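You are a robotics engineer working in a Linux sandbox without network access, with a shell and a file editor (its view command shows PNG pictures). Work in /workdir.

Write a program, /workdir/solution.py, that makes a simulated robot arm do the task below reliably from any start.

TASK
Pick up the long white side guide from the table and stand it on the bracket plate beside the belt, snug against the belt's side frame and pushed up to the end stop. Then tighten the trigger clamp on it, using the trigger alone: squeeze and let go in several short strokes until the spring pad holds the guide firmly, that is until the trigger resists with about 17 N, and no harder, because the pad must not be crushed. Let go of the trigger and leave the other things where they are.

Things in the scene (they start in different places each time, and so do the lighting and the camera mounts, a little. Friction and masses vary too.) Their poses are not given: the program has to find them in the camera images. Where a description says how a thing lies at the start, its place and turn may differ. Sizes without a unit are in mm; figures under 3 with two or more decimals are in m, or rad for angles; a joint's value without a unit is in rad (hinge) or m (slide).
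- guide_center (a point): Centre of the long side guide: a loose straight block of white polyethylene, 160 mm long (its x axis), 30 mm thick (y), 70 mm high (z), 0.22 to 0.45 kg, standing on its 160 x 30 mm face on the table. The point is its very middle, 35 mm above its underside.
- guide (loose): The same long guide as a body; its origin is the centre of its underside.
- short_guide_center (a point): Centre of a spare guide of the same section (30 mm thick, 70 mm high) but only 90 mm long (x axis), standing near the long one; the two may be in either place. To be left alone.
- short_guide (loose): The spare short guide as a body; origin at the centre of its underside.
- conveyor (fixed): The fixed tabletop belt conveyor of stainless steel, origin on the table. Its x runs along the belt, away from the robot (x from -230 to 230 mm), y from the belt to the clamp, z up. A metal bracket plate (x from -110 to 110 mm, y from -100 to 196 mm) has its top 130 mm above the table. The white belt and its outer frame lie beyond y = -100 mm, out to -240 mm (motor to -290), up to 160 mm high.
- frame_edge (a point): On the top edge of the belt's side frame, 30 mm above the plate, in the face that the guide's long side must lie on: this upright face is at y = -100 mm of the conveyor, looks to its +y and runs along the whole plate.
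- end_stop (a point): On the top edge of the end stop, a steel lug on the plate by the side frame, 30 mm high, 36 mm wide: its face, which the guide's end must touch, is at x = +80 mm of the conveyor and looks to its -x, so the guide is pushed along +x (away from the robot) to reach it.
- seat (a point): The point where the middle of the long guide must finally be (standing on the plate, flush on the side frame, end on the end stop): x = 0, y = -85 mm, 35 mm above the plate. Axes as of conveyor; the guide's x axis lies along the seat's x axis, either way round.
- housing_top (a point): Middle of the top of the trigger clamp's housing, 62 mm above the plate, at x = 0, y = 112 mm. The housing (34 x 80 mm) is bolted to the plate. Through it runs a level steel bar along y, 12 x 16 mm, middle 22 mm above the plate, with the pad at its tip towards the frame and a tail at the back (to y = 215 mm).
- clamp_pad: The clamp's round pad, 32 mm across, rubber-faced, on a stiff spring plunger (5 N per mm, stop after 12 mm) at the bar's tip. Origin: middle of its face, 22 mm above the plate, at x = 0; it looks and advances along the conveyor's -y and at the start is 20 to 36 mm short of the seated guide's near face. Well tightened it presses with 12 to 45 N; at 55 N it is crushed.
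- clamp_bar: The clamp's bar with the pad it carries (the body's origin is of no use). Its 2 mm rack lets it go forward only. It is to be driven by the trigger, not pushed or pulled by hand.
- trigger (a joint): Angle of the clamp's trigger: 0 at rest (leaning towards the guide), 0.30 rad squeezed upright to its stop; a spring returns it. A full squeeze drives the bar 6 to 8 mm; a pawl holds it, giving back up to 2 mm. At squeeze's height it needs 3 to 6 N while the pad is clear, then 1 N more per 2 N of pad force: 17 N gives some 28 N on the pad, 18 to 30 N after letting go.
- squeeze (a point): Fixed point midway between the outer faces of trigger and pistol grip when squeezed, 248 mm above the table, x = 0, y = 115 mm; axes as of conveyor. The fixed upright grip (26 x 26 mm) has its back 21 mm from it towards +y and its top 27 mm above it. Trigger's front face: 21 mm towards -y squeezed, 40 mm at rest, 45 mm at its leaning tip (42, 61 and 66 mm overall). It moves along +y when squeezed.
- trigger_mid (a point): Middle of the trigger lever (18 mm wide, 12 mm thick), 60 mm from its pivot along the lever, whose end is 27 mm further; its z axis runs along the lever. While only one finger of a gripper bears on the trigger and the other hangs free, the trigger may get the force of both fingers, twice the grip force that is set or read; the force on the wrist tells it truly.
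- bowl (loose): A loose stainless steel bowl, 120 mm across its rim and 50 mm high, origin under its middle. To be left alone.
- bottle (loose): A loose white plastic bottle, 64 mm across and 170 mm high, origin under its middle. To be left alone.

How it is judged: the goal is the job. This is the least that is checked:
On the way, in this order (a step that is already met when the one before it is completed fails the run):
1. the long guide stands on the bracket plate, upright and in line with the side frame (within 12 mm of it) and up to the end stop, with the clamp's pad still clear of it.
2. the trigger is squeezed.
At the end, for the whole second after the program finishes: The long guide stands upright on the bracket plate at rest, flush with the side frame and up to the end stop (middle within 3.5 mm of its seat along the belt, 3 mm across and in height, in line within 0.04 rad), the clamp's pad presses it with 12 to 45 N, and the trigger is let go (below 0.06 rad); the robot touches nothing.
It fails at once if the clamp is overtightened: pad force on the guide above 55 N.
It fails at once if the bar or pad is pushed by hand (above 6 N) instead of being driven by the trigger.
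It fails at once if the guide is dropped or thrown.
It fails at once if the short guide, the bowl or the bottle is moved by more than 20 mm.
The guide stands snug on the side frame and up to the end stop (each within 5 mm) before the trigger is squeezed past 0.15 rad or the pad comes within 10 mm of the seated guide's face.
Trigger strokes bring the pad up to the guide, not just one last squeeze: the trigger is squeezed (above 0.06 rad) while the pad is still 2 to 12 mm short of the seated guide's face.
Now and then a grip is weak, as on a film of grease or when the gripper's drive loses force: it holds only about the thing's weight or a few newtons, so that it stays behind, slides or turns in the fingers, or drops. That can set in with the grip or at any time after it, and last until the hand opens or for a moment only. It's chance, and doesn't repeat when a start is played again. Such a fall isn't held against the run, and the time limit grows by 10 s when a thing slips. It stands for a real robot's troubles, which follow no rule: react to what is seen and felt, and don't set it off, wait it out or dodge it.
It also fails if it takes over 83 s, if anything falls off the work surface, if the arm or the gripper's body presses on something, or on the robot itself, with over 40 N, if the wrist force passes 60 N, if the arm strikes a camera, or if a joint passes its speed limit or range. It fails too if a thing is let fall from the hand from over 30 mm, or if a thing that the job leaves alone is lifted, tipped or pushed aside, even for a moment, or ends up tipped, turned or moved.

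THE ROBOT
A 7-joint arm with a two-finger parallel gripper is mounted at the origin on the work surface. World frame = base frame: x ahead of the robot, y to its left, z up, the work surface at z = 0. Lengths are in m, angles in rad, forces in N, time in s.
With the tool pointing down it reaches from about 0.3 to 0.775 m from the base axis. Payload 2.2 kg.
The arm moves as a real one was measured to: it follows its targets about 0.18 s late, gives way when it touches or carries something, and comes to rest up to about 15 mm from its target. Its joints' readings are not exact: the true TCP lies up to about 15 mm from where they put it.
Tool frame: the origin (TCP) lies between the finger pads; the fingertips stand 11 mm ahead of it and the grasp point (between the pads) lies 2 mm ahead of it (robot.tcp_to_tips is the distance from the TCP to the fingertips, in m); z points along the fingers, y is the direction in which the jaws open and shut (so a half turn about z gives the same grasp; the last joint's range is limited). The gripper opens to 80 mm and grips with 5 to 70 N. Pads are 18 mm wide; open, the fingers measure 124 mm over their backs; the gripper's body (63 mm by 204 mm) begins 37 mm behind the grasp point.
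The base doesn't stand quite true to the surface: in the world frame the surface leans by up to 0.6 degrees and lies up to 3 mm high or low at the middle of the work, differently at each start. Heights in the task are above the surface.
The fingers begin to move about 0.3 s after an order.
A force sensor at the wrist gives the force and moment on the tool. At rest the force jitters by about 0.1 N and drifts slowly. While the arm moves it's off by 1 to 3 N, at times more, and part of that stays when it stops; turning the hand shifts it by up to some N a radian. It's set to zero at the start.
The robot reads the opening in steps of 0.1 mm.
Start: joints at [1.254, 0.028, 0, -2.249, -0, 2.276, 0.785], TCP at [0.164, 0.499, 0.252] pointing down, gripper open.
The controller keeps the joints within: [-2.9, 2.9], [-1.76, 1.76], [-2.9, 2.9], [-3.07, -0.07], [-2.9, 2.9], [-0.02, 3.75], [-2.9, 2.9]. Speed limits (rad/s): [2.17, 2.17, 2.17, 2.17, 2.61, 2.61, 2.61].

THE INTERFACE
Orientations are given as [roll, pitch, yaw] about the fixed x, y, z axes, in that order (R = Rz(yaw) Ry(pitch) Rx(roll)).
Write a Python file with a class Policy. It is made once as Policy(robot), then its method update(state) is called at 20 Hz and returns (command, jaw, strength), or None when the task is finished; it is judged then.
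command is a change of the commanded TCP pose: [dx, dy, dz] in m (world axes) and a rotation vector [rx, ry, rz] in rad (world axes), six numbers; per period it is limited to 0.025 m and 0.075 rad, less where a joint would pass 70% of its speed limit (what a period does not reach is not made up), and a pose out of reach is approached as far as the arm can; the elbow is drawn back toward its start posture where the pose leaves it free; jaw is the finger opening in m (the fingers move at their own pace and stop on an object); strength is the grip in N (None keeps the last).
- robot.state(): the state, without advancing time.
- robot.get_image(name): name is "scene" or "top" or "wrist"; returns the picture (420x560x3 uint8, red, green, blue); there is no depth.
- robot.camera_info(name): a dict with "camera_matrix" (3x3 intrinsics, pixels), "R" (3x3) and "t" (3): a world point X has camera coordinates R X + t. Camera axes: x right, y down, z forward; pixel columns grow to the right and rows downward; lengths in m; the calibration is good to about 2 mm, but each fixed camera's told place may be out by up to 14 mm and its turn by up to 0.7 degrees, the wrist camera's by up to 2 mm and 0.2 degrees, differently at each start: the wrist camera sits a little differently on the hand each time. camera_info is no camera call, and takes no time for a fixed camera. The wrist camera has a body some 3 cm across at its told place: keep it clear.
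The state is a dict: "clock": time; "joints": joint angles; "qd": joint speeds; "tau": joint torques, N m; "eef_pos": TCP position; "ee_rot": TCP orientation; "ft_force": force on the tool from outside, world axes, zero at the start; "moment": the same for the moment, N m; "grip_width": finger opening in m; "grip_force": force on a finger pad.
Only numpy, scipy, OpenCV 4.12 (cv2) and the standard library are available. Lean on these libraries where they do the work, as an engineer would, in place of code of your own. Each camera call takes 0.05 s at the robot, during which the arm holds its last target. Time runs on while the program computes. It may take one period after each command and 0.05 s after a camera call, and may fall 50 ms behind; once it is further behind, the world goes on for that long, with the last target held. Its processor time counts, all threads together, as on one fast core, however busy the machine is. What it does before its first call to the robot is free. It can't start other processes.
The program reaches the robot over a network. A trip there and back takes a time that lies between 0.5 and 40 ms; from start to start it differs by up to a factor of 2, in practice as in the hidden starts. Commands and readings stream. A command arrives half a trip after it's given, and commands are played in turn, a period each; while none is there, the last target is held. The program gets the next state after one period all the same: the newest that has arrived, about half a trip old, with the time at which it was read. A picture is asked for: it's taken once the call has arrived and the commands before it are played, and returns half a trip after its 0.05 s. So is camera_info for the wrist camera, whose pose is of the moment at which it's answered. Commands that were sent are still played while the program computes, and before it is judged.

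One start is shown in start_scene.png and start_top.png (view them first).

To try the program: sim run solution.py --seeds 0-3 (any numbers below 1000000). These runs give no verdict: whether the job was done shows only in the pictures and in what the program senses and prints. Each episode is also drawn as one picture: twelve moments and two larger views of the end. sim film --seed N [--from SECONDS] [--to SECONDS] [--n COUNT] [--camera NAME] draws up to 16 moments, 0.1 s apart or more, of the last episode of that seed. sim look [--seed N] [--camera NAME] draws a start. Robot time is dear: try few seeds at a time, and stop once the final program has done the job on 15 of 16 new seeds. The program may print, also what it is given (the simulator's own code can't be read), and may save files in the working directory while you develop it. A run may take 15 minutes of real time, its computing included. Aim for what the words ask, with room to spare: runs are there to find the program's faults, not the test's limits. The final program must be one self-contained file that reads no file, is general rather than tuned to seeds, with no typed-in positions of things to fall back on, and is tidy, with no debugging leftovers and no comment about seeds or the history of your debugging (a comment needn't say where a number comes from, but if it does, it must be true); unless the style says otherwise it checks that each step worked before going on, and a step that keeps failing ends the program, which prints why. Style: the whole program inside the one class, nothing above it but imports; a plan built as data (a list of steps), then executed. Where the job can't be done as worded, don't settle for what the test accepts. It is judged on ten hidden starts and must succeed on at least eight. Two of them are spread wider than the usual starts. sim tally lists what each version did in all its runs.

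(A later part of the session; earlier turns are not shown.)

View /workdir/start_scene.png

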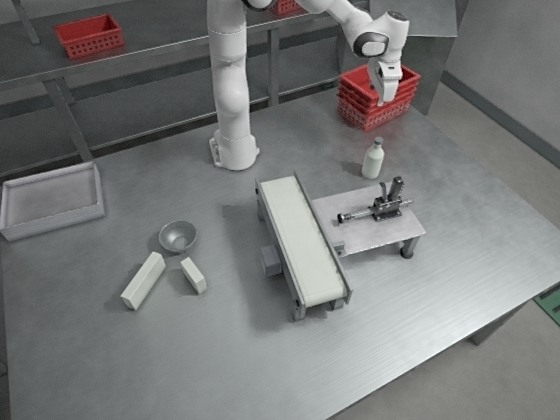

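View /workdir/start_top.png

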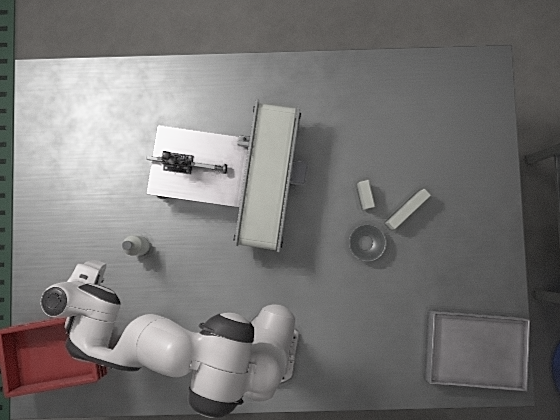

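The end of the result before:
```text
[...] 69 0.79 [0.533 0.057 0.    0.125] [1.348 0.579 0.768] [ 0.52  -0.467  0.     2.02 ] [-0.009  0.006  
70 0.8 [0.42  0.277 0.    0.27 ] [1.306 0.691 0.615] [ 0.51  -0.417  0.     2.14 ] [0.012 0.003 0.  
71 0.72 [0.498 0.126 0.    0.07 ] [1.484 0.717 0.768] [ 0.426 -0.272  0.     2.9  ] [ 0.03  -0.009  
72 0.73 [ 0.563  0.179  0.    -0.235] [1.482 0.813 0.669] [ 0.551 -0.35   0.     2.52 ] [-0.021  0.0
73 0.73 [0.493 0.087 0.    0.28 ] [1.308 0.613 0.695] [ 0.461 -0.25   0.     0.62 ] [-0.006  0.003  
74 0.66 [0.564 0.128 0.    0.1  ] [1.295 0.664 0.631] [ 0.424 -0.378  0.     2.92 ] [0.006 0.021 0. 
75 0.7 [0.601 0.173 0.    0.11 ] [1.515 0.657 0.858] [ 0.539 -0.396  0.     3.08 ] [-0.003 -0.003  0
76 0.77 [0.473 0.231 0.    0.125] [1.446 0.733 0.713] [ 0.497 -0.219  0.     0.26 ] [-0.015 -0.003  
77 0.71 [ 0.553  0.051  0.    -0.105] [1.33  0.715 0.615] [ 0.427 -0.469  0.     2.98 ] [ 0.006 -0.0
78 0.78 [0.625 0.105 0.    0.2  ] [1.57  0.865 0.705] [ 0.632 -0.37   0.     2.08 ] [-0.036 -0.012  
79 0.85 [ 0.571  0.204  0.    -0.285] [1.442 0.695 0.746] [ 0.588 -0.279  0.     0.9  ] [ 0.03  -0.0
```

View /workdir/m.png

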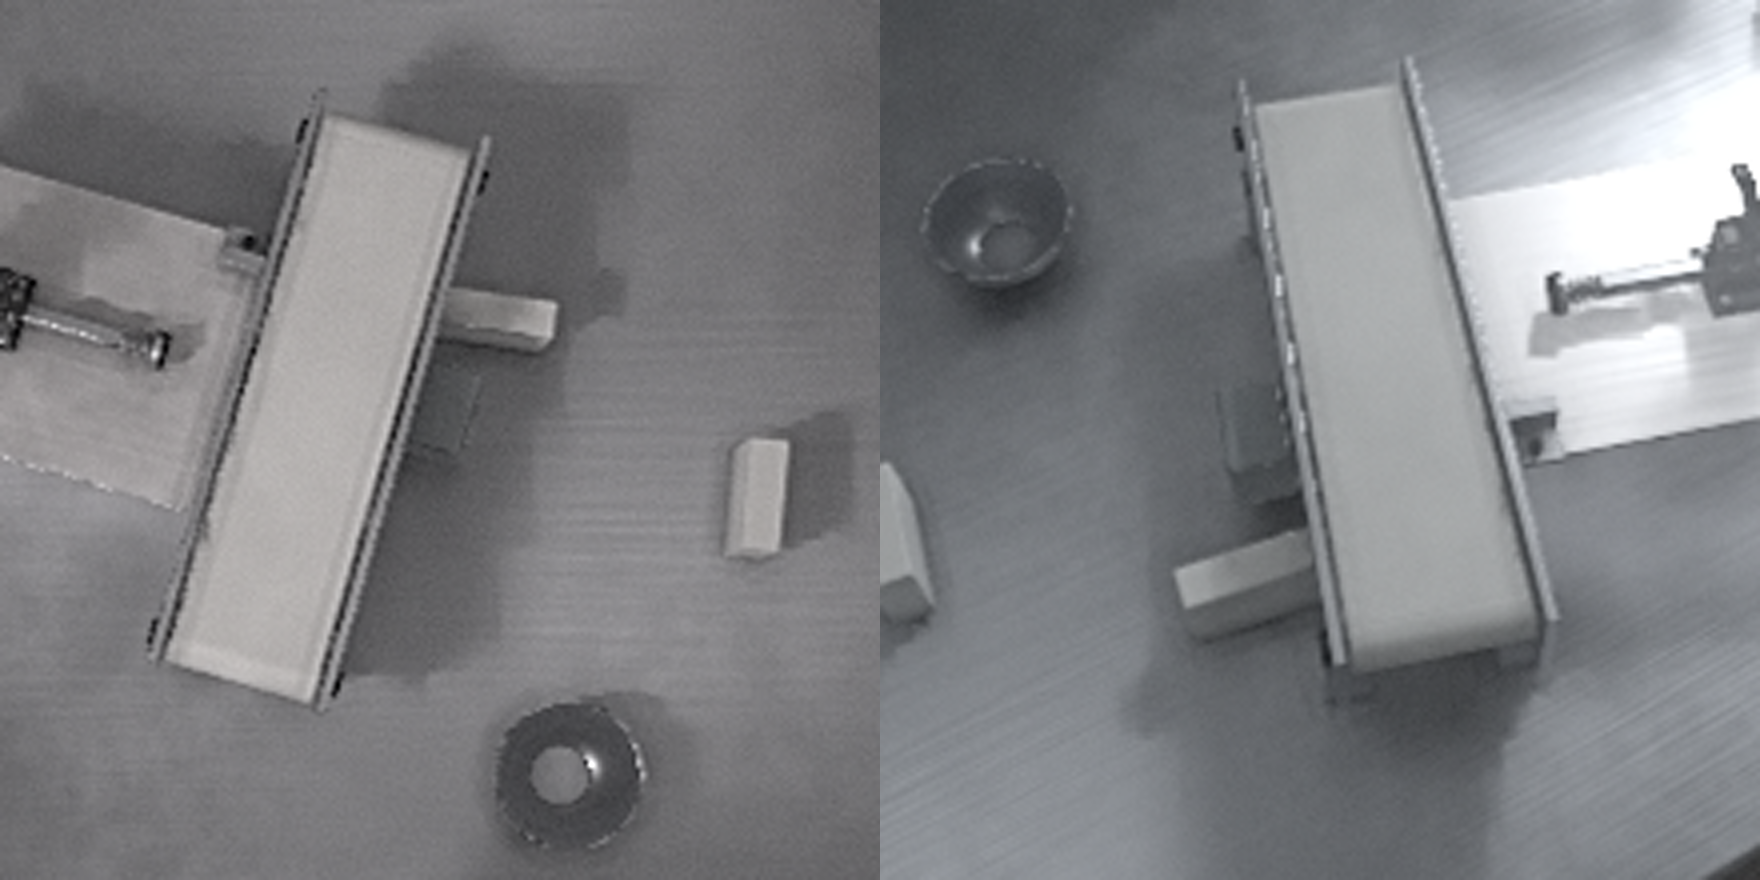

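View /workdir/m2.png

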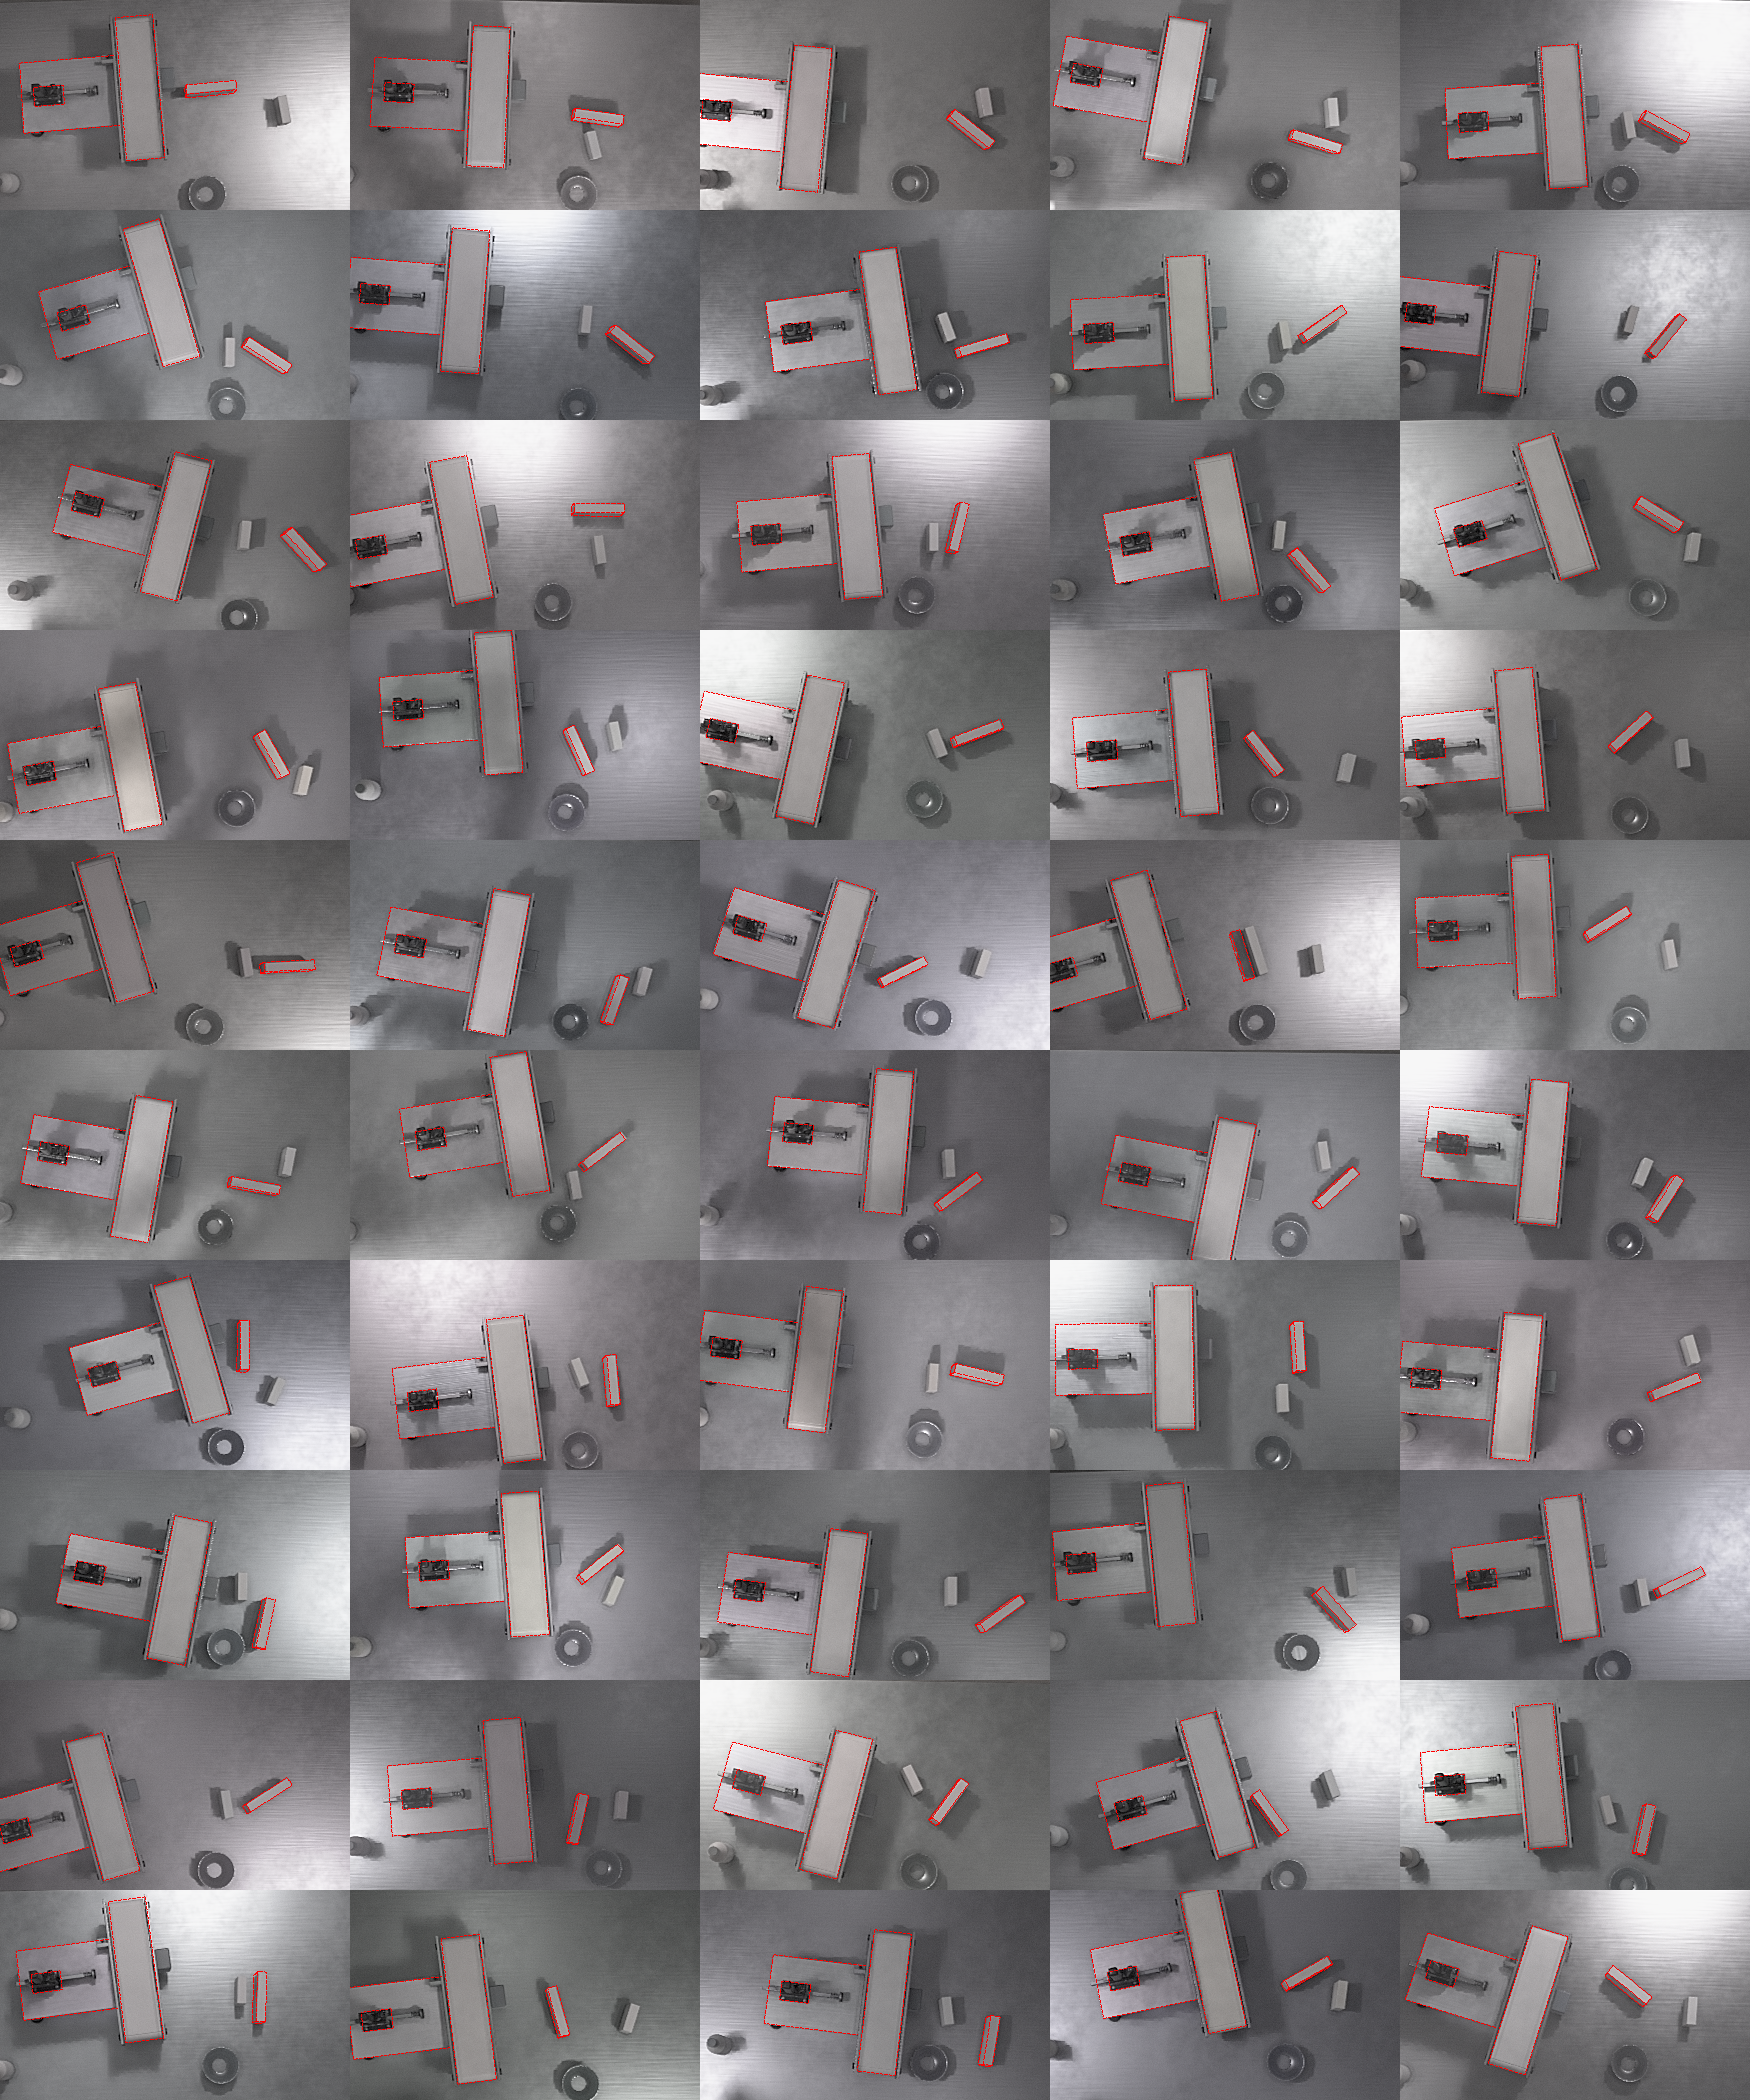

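```bash
cd /workdir; cat > motion.py <<'E'
class Motion(Core):
    DT=0.05
    def setup(self, robot):
        self.robot=robot
        self.read(robot.state())
        self.goal, self.goal_rot = self.pos.copy(), self.rot
        self.sent, self.sent_rot = self.pos.copy(), self.rot
        self.trail=[(self.goal,self.goal_rot)]*7
        self.trim=np.zeros(6); self.free=np.eye(3)
        self.jaw,self.strength=0.08,20
    def read(self,state):
        self.state=state
        self.pos=np.array(state["eef_pos"]); self.rot=Rotation.from_euler("xyz",state["ee_rot"])
    def command(self):
        late=self.trail[1:5]
        p=np.mean([a for a,_ in late],0); r=Rotation.concatenate([b for _,b in late]).mean()
        self.trim[:3]+=0.12*self.free@np.clip(p-self.pos,-0.004,0.004)
        self.trim[3:]+=0.12*np.clip((r*self.rot.inv()).as_rotvec(),-0.02,0.02)
        self.trail=self.trail[1:]+[(self.goal.copy(),self.goal_rot)]
        step=self.goal+self.trim[:3]-self.sent
        turn=(Rotation.from_rotvec(self.trim[3:])*self.goal_rot*self.sent_rot.inv()).as_rotvec()
        step*=min(1,0.024/max(np.linalg.norm(step),1e-9)); turn*=min(1,0.07/max(np.linalg.norm(turn),1e-9))
        self.sent=self.sent+step; self.sent_rot=Rotation.from_rotvec(turn)*self.sent_rot
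        return np.r_[step,turn]
    @staticmethod
    def down(yaw,pitch=0): return Rotation.from_euler("xyz",[np.pi,pitch,yaw])
    def move(self,p,rot,speed=0.3):
        p0,r0=self.goal.copy(),self.goal_rot; rv=(rot*r0.inv()).as_rotvec()
        T=max(1.5*np.linalg.norm(p-p0)/speed,1.5*np.linalg.norm(rv)/1.2,np.sqrt(6*np.linalg.norm(p-p0)/1.0),0.2);n=int(T/self.DT)+1
        for i in range(1,n+1):
            u=i/n;u=u*u*(3-2*u);self.goal=p0+(p-p0)*u;self.goal_rot=Rotation.from_rotvec(rv*u)*r0;yield True
    def wait(self,t):
        for _ in range(round(t/self.DT)): yield True
E
cat > p3_tail.py <<'E'
import pickle,time
class Policy(Motion):
    def __init__(s,r):
        s.setup(r); s.log=[];s.shots=[];s.g=s.run()
    def shot(s,n):
        im=s.robot.get_image(n); ci=s.robot.camera_info(n); s.shots.append((n,im,ci,s.robot.state())); return s.make_view(im,ci)
    def run(c):
        CONV=[e for i,e in enumerate(c.rectangle(-.11,.11,-.1,.196,.13)) if i]+c.rectangle(-.222,.222,-.228,-.112,.155)+c.rectangle(-.03,.03,.066,.158,.13)
        top=c.shot('top');cp=c.scan(top,CONV,np.arange(-.7,.7,.03),1)[0];cs,cp=c.search(top,CONV,cp,.004,.001,.02,.005);T=c.frame(cp)
        yield from c.move(c.pos+[0,0,.12],c.goal_rot)
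        for p in [(0,.06,.40),(0,-.085,.33),(0.0,-.03,.26),(0,.103,.33),(0,.103,.36)]:
            if p[2]>.3: yield from c.move(np.r_[c.goal[:2],max(c.goal[2],.33)],c.goal_rot)
            yield from c.move(c.apply(T,p),c.down(cp[3])); yield from c.wait(1.2); c.shot('wrist')
        c.shot('scene')
        pickle.dump((c.log,c.shots,cp),open('data/p3_%d.pkl'%(time.time()*1000),'wb'))
    def update(s,st):
        s.read(st); s.log.append((st,s.goal.copy(),s.goal_rot.as_rotvec(),s.trim.copy()))
        if next(s.g,None) is None: return None
        return s.command(),s.jaw,s.strength
E
cat core.py motion.py p3_tail.py > probe3.py; sim run probe3.py --seeds 1,12,18
cat > a3.py <<'E'
import pickle,glob,numpy as np,cv2
from scipy.spatial.transform import Rotation as Ro
np.set_printoptions(precision=1,suppress=True,linewidth=170)
rows=[]
for f in sorted(glob.glob('data/p3_*')):
    log,shots,cp=pickle.load(open(f,'rb'));print(f)
    rows.append(np.hstack([s[1] for s in shots if s[0]=='wrist'][:4]))
for st,p,rv,tr in log[::3]:
    print(round(st['clock'],2),p*1000,(st['eef_pos']-p)*1000,1000*(Ro.from_euler('xyz',st['ee_rot'])*Ro.from_rotvec(rv).inv()).as_rotvec(),tr*1000)
cv2.imwrite('m.png',np.vstack(rows)[...,::-1])
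E
python3 a3.py
```

View /workdir/m.png

```text
seed 1: ran (16.19 s, 0.79 s of it while the program computed)
  peaks (forces smoothed over 0.04 s; joint_speed as a share of its limit): {'wrist_N': 1.24, 'joint_speed': 0.23}
seed 12: ran (16.17 s, 0.61 s of it while the program computed)
  peaks (forces smoothed over 0.04 s; joint_speed as a share of its limit): {'wrist_N': 1.25, 'joint_speed': 0.29}
seed 18: ran (16.49 s, 0.76 s of it while the program computed)
  peaks (forces smoothed over 0.04 s; joint_speed as a share of its limit): {'wrist_N': 1.23, 'joint_speed': 0.29}
seed 1 drawn, picture: /workdir/pics/film_86_1.png
seed 12 drawn, picture: /workdir/pics/film_86_12.png
seed 18 drawn, picture: /workdir/pics/film_86_18.png
3 run
data/p3_1799223536454.pkl
data/p3_1799223536619.pkl
data/p3_1799223538498.pkl
0.0 [163.5 498.6 249.7] [0. 0. 0.] [-0. -0.  0.] [0. 0. 0. 0. 0. 0.]
0.97 [163.5 498.6 259.6] [-0.   0.  -9.9] [ 0. -0.  0.] [-0. -0. -0. -0. -0.  0.]
1.12 [163.5 498.6 284. ] [  0.2   0.7 -33.3] [ 1.8 -0.6 -0. ] [-0.  -0.   0.7 -0.   0.   0. ]
1.27 [163.5 498.6 315. ] [  0.8   2.5 -51.3] [ 1.  -0.3  0. ] [-0.2 -0.5  2.1 -0.8  0.3  0. ]
1.42 [163.5 498.6 344.6] [  1.2   3.6 -50.7] [-0.3  0.1 -0. ] [-0.5 -1.6  3.5 -0.9  0.3  0. ]
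1.57 [163.5 498.6 365.1] [  0.8   2.4 -34.8] [ 3.3 -1.1  0. ] [-0.9 -2.8  5.  -1.1  0.4  0. ]
1.72 [163.5 498.6 369.7] [  0.    0.1 -10.6] [ 8.  -2.6  0. ] [-1.1 -3.4  6.4 -2.9  0.9  0. ]
1.87 [163.5 498.6 369.7] [-0.4 -1.3  2.3] [10.2 -3.4  0. ] [-1.  -3.2  6.6 -6.2  2.   0. ]
2.02 [165.3 497.2 369.8] [-2.4 -0.4  2.8] [ 7.1 -2.4  7.1] [-0.9 -2.7  5.5 -9.6  3.1  0. ]
2.17 [174.3 490.  370.5] [-11.4   6.1   1.8] [ 4.  -1.3 41.9] [ -0.6  -2.    4.5 -11.8   3.9  -0.3]
2.32 [190.1 477.4 371.8] [-21.7  16.    0.3] [ 0.6  0.8 88. ] [  0.6  -1.9   3.7 -12.9   4.1  -4.3]
2.47 [211.5 460.3 373.4] [-27.   26.2  -1.8] [ -3.3   4.4 119.4] [  2.   -3.1   3.3 -12.6   3.6 -11.5]
2.62 [237.7 439.4 375.5] [-28.9  34.6  -4. ] [ -6.   9. 139.] [  2.6  -4.5   3.5 -11.    1.6 -18.7]
2.77 [267.5 415.6 377.8] [-30.3  38.6  -4.8] [ -5.7  10.3 152. ] [  1.9  -5.9   4.2  -8.7  -1.7 -25.9]
2.92 [300.  389.6 380.4] [-32.7  39.2  -3.7] [ -4.    6.5 160.1] [  0.4  -7.4   4.8  -6.7  -4.8 -31.9]
3.07 [334.2 362.3 383. ] [-35.8  38.2  -2.1] [ -1.4   1.4 164.2] [ -1.   -8.8   4.9  -5.6  -6.2 -36.4]
3.22 [369.1 334.5 385.7] [-38.4  35.9  -1.4] [  1.   -2.5 164.7] [ -2.2 -10.3   4.4  -5.5  -6.  -39.4]
3.37 [403.6 307.  388.4] [-40.8  31.8  -3.1] [  2.2  -3.3 161.4] [ -2.7 -11.1   3.9  -6.2  -4.8 -41.3]
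3.52 [436.8 280.5 391. ] [-44.6  25.2  -5.1] [  5.   -2.6 154.4] [ -2.  -10.3   4.2  -7.3  -3.7 -42.6]
3.67 [467.6 255.9 393.5] [-46.1  19.6  -2.8] [ 11.4  -9.5 143.2] [ -0.5  -8.9   4.8 -10.3  -2.1 -43.3]
3.82 [495.1 233.9 395.6] [-43.3  15.8  -0.4] [  7.7 -15.4 127.9] [  0.9  -7.5   4.5 -14.6   2.  -43.6]
3.97 [518.2 215.5 397.4] [-37.   12.2  -0.1] [ -5.6 -17.1 108.2] [  2.3  -6.    3.6 -16.4   7.8 -43.8]
4.12 [536.  201.3 398.8] [-28.6   8.3  -1.2] [-18.  -13.7  82.8] [  3.8  -4.6   3.1 -12.9  14.1 -43.6]
4.27 [547.4 192.2 399.7] [-18.7   4.1  -2.3] [-19.6  -6.5  51.1] [  5.2  -3.1   3.1  -6.2  18.5 -42.7]
4.42 [551.4 189.  400. ] [-6.9 -1.4 -2.4] [-16.4  -0.5  14.4] [  6.3  -1.7   3.7   0.4  20.2 -40.4]
4.57 [551.4 189.  400. ] [ 2.4 -5.4 -1.8] [-12.3   2.8 -10.6] [  6.2  -0.3   4.4   5.8  20.  -36.8]
4.72 [551.4 189.  400. ] [ 5.  -4.2 -1. ] [ -8.6   3.5 -14.4] [  4.9   1.2   4.9   9.8  18.9 -31.9]
4.87 [551.4 189.  400. ] [ 4.6 -1.3 -0.1] [ -5.9   2.7 -11. ] [  3.4   2.3   5.2  12.5  17.7 -27. ]
5.02 [551.4 189.  400. ] [ 4.   0.8 -0.2] [-4.7  3.2 -7.2] [  2.    2.5   5.2  14.5  16.7 -23.6]
5.17 [551.4 189.  400. ] [ 3.7  1.7 -0.4] [-3.7  3.8 -5.4] [  0.6   2.1   5.3  16.1  15.5 -21.2]
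5.32 [551.4 189.  400. ] [ 3.7  1.9 -0.5] [-2.8  4.4 -5. ] [ -0.7   1.4   5.4  17.3  14.  -19.4]
5.47 [551.4 189.  400. ] [ 3.7  1.8 -0.6] [-2.   4.9 -5.1] [ -2.    0.8   5.6  18.2  12.4 -17.6]
5.62 [551.4 189.  400. ] [ 3.7  1.7 -0.6] [-1.1  5.3 -5.1] [ -3.4   0.1   5.9  18.8  10.6 -15.7]
5.86 [551.4 189.  400. ] [3.6 1.7 0.6] [ 1.1  3.7 -4.8] [ -4.7  -0.5   5.9  18.8   8.9 -13.9]
6.01 [551.2 188.  399.5] [3.7 2.9 2. ] [ 2.4  2.7 -4.4] [ -6.   -1.1   5.6  18.3   7.7 -12.2]
6.16 [547.5 174.4 392.7] [ 6.5 15.8  8.8] [ 3.4  3.5 -4.9] [ -7.2  -1.8   5.   17.3   6.8 -10.7]
6.31 [540.9 149.5 380.3] [ 9.2 32.5 16.8] [  2.4  14.2 -15.7] [-8.1 -3.   4.1 16.2  4.4 -8.1]
6.46 [532.8 118.9 365. ] [12.4 42.8 21.5] [  5.8  19.4 -25.1] [-8.9 -4.4  2.8 15.  -1.5 -1.4]
6.61 [524.7  88.3 349.7] [14.3 42.  21.2] [  7.3  17.  -23.9] [-10.2  -5.8   1.4  12.6  -8.4   5.8]
6.76 [518.   63.4 337.3] [12.  31.9 16.5] [  6.5  12.3 -19.6] [-11.6  -7.2   0.4  10.1 -13.9  13. ]
6.91 [514.4  49.9 330.5] [ 5.4 15.5  8.1] [  6.2   7.9 -13.8] [-12.7  -7.3   0.1   7.8 -17.8  19.4]
7.06 [514.1  48.9 330. ] [-3.  -1.4 -1.1] [ 7.1  4.2 -7.8] [-12.4  -6.2   0.7   5.5 -20.2  23.7]
7.21 [514.1  48.9 330. ] [-7.1 -4.9 -3.3] [ 8.4  0.8 -2.8] [-11.   -4.7   1.8   2.7 -21.3  25.8]
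7.36 [514.1  48.9 330. ] [-7.6 -1.8 -2.1] [ 7.8 -2.4  4. ] [ -9.6  -3.4   2.8  -0.2 -21.2  26.1]
7.51 [514.1  48.9 330. ] [-7.8  0.7 -1.8] [ 6.2 -3.5  9.2] [ -8.1  -3.1   3.6  -2.9 -20.2  23.9]
7.66 [514.1  48.9 330. ] [-7.8  1.1 -1.7] [ 4.6 -3.9 10.4] [ -6.7  -3.4   4.2  -4.9 -18.9  20.4]
7.81 [514.1  48.9 330. ] [-7.7  0.5 -1.6] [ 3.5 -4.2  9.1] [ -5.2  -3.8   4.8  -6.4 -17.4  16.8]
7.96 [514.1  48.9 330. ] [-7.6 -0.3 -1.5] [ 2.6 -4.6  7.6] [ -3.8  -3.9   5.4  -7.6 -15.9  13.7]
8.11 [514.1  48.9 330. ] [-7.  -0.7 -0.6] [ 1.8 -6.6  6.7] [ -2.4  -3.7   5.8  -8.4 -14.   11. ]
8.35 [514.8  51.4 326.6] [-6.4 -3.3  4.8] [  0.9 -10.8   6.4] [ -0.9  -3.4   5.8  -9.  -11.1   8.7]
8.5 [517.8  62.6 311.9] [ -9.4 -13.5  19.3] [  0.1 -10.4   8.5] [ 0.5 -3.1  5.1 -9.2 -7.2  6.3]
8.65 [521.9  78.1 291.5] [-11.9 -22.3  32.9] [-3.6 -7.  18.2] [ 2.  -2.1  3.7 -8.9 -4.   2.1]
8.8 [525.8  92.7 272.3] [ -9.9 -23.7  34.4] [-10.   -5.9  20.1] [ 3.4 -0.6  2.2 -6.8 -1.5 -4.8]
8.95 [528.1 101.3 260.9] [ -6.3 -16.9  21.4] [-15.9  -1.4  17.1] [  4.8   0.8   0.8  -2.5   0.1 -11.8]
9.1 [528.3 102.  260. ] [-3.1 -5.7  1.9] [-18.3   4.6  13. ] [  5.9   2.3  -0.4   3.7  -0.1 -17.4]
9.25 [528.3 102.  260. ] [-0.9 -1.1 -5.8] [-14.8   8.4   7.8] [  6.6   3.2   0.6  10.   -2.4 -21.5]
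9.4 [528.3 102.  260. ] [ 1.1  0.1 -4.1] [-8.3  5.2  2.9] [  6.7   3.5   2.1  14.6  -5.2 -23.7]
9.55 [528.3 102.  260. ] [ 2.6  1.  -2.2] [-3.5  1.7 -0.3] [  6.1   3.3   3.3  16.9  -6.6 -24.3]
9.7 [528.3 102.  260. ] [ 3.   1.3 -1.7] [-1.3  0.9 -2. ] [  5.1   2.9   4.   17.8  -7.  -24. ]
9.85 [528.3 102.  260. ] [ 3.   1.4 -1.7] [-0.6  1.  -2.5] [  4.    2.4   4.6  18.2  -7.3 -23.2]
10.0 [528.3 102.  260. ] [ 3.   1.4 -1.7] [-0.5  1.  -2.7] [  3.    1.9   5.2  18.4  -7.7 -22.2]
10.15 [528.3 102.  260. ] [ 3.1  1.2 -1.7] [-0.4  1.  -3.1] [  1.9   1.4   5.8  18.5  -8.1 -21.2]
10.38 [528.3 102.  264.5] [ 3.2  0.9 -5.2] [ 0.2 -0.6 -3.7] [  0.7   1.1   6.3  18.6  -8.3 -20.1]
10.53 [528.3 102.  283.1] [  3.5   0.9 -21.7] [ 1.2 -4.5 -3.8] [ -0.4   0.8   6.6  18.5  -7.8 -18.7]
10.68 [528.3 102.  306.9] [  3.2   1.  -34.8] [  3.6 -10.9  -3.7] [ -1.8   0.4   7.9  17.7  -5.  -17.3]
10.83 [528.3 102.  325.5] [  1.7   0.8 -30.2] [ 5.1 -9.6 -3.5] [ -2.7   0.1   9.3  16.2  -1.3 -16. ]
10.98 [528.6 103.2 330. ] [-0.4 -0.6 -8.5] [  7.  -10.2  -3.3] [ -3.2  -0.2  10.7  14.2   2.2 -14.8]
11.13 [532.6 118.2 330. ] [ -5.9 -15.3   6. ] [  8.2 -11.9  -1.9] [ -2.9  -0.3  10.1  11.5   6.1 -13.6]
11.28 [539.8 145.2 330. ] [-13.2 -34.8   8.4] [  7.6 -11.8   2.9] [ -1.9   0.3   8.6   8.6  10.4 -13.7]
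11.43 [548.2 176.9 330. ] [-18.6 -45.7   8.4] [  6.7 -11.    2.9] [ -0.5   1.7   7.2   6.   14.6 -14.8]
11.58 [556.  206.3 330. ] [-19.2 -42.4   7.2] [ 7.1 -7.7  2.7] [  1.    3.2   5.7   3.6  18.2 -15.8]
11.73 [561.3 226.1 330. ] [-15.8 -27.9   4.6] [ 9.  -1.2  2.6] [  2.4   4.6   4.3   0.8  20.3 -16.7]
11.88 [562.5 230.5 330. ] [-8.8 -6.   1.4] [10.9  6.1  1.8] [  3.9   5.1   3.1  -2.7  19.8 -17.6]
12.03 [562.5 230.5 330. ] [-2.6  5.6 -1.6] [11.3 11.2  0.6] [  5.3   4.    3.   -6.7  16.9 -18.1]
12.18 [562.5 230.5 330. ] [ 1.   6.3 -2.5] [ 9.6 11.8 -0.3] [  5.7   2.6   3.8 -10.7  12.6 -18.2]
12.33 [562.5 230.5 330. ] [ 2.4  5.2 -1.3] [ 6.5  8.5 -0.7] [  5.2   1.1   4.5 -13.8   8.7 -18. ]
12.48 [562.5 230.5 330. ] [ 3.3  3.8 -0.8] [ 3.4  6.1 -0.9] [  4.2  -0.3   4.9 -15.7   6.  -17.7]
12.63 [562.5 230.5 330. ] [ 3.8  2.6 -0.8] [ 1.   5.1 -1.3] [  2.9  -1.5   5.2 -16.7   4.  -17.4]
12.78 [562.5 230.5 330. ] [ 4.2  1.6 -0.8] [-0.4  4.5 -2.1] [  1.5  -2.4   5.5 -16.8   2.2 -16.8]
12.93 [562.5 230.5 330. ] [ 4.5  1.1 -0.9] [-1.   4.3 -2.8] [  0.   -2.9   5.8 -16.6   0.6 -16. ]
13.18 [562.5 230.5 330. ] [ 4.5  1.1 -0.5] [-1.4  3.5 -2.7] [ -1.4  -3.2   6.1 -16.2  -0.9 -14.9]
13.32 [562.5 230.5 330. ] [4.4 1.3 0.1] [-1.2  2.5 -2.3] [ -2.8  -3.6   6.2 -15.7  -2.  -14. ]
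13.47 [562.5 230.5 333.8] [ 4.3  1.5 -2.9] [-1.1  1.1 -2. ] [ -4.3  -4.1   6.1 -15.3  -2.8 -13.2]
13.62 [562.5 230.5 347.5] [  4.    1.4 -14.7] [-0.8 -1.  -1.9] [ -5.7  -4.7   5.8 -14.9  -3.  -12.5]
13.78 [562.5 230.5 359. ] [  1.1   0.2 -18.8] [-1.7 -1.2 -1.9] [ -6.9  -5.1   6.5 -14.5  -2.6 -11.8]
13.93 [562.5 230.5 360. ] [-3.1 -1.5 -7.1] [-2.4 -2.8 -2. ] [ -6.8  -4.9   7.9 -13.8  -2.  -11.1]
14.07 [562.5 230.5 360. ] [-5.3 -2.4  1.7] [-1.7 -6.6 -1.9] [ -5.4  -4.3   8.6 -13.   -0.5 -10.4]
14.22 [562.5 230.5 360. ] [-5.4 -2.5  3.2] [-1.9 -6.8 -2.1] [ -4.   -3.4   7.7 -12.4   2.   -9.7]
14.38 [562.5 230.5 360. ] [-5.6 -2.6  3.1] [-2.5 -5.9 -2.2] [ -2.6  -2.5   6.6 -11.6   4.3  -8.9]
14.53 [562.5 230.5 360. ] [-5.7 -2.6  3. ] [-2.9 -5.3 -2.1] [ -1.1  -1.5   5.5 -10.7   6.3  -8.2]
14.68 [562.5 230.5 360. ] [-5.1 -2.1  2.6] [-3.2 -4.6 -1.7] [ 0.3 -0.6  4.4 -9.6  8.2 -7.5]
14.82 [562.5 230.5 360. ] [-3.8 -1.4  1.5] [-3.6 -3.5 -1.5] [ 1.8  0.   3.6 -8.4  9.7 -6.9]
14.97 [562.5 230.5 360. ] [-2.2 -0.8  0.2] [-4.1 -2.2 -1.5] [ 2.9  0.5  3.2 -7.  10.8 -6.3]
```

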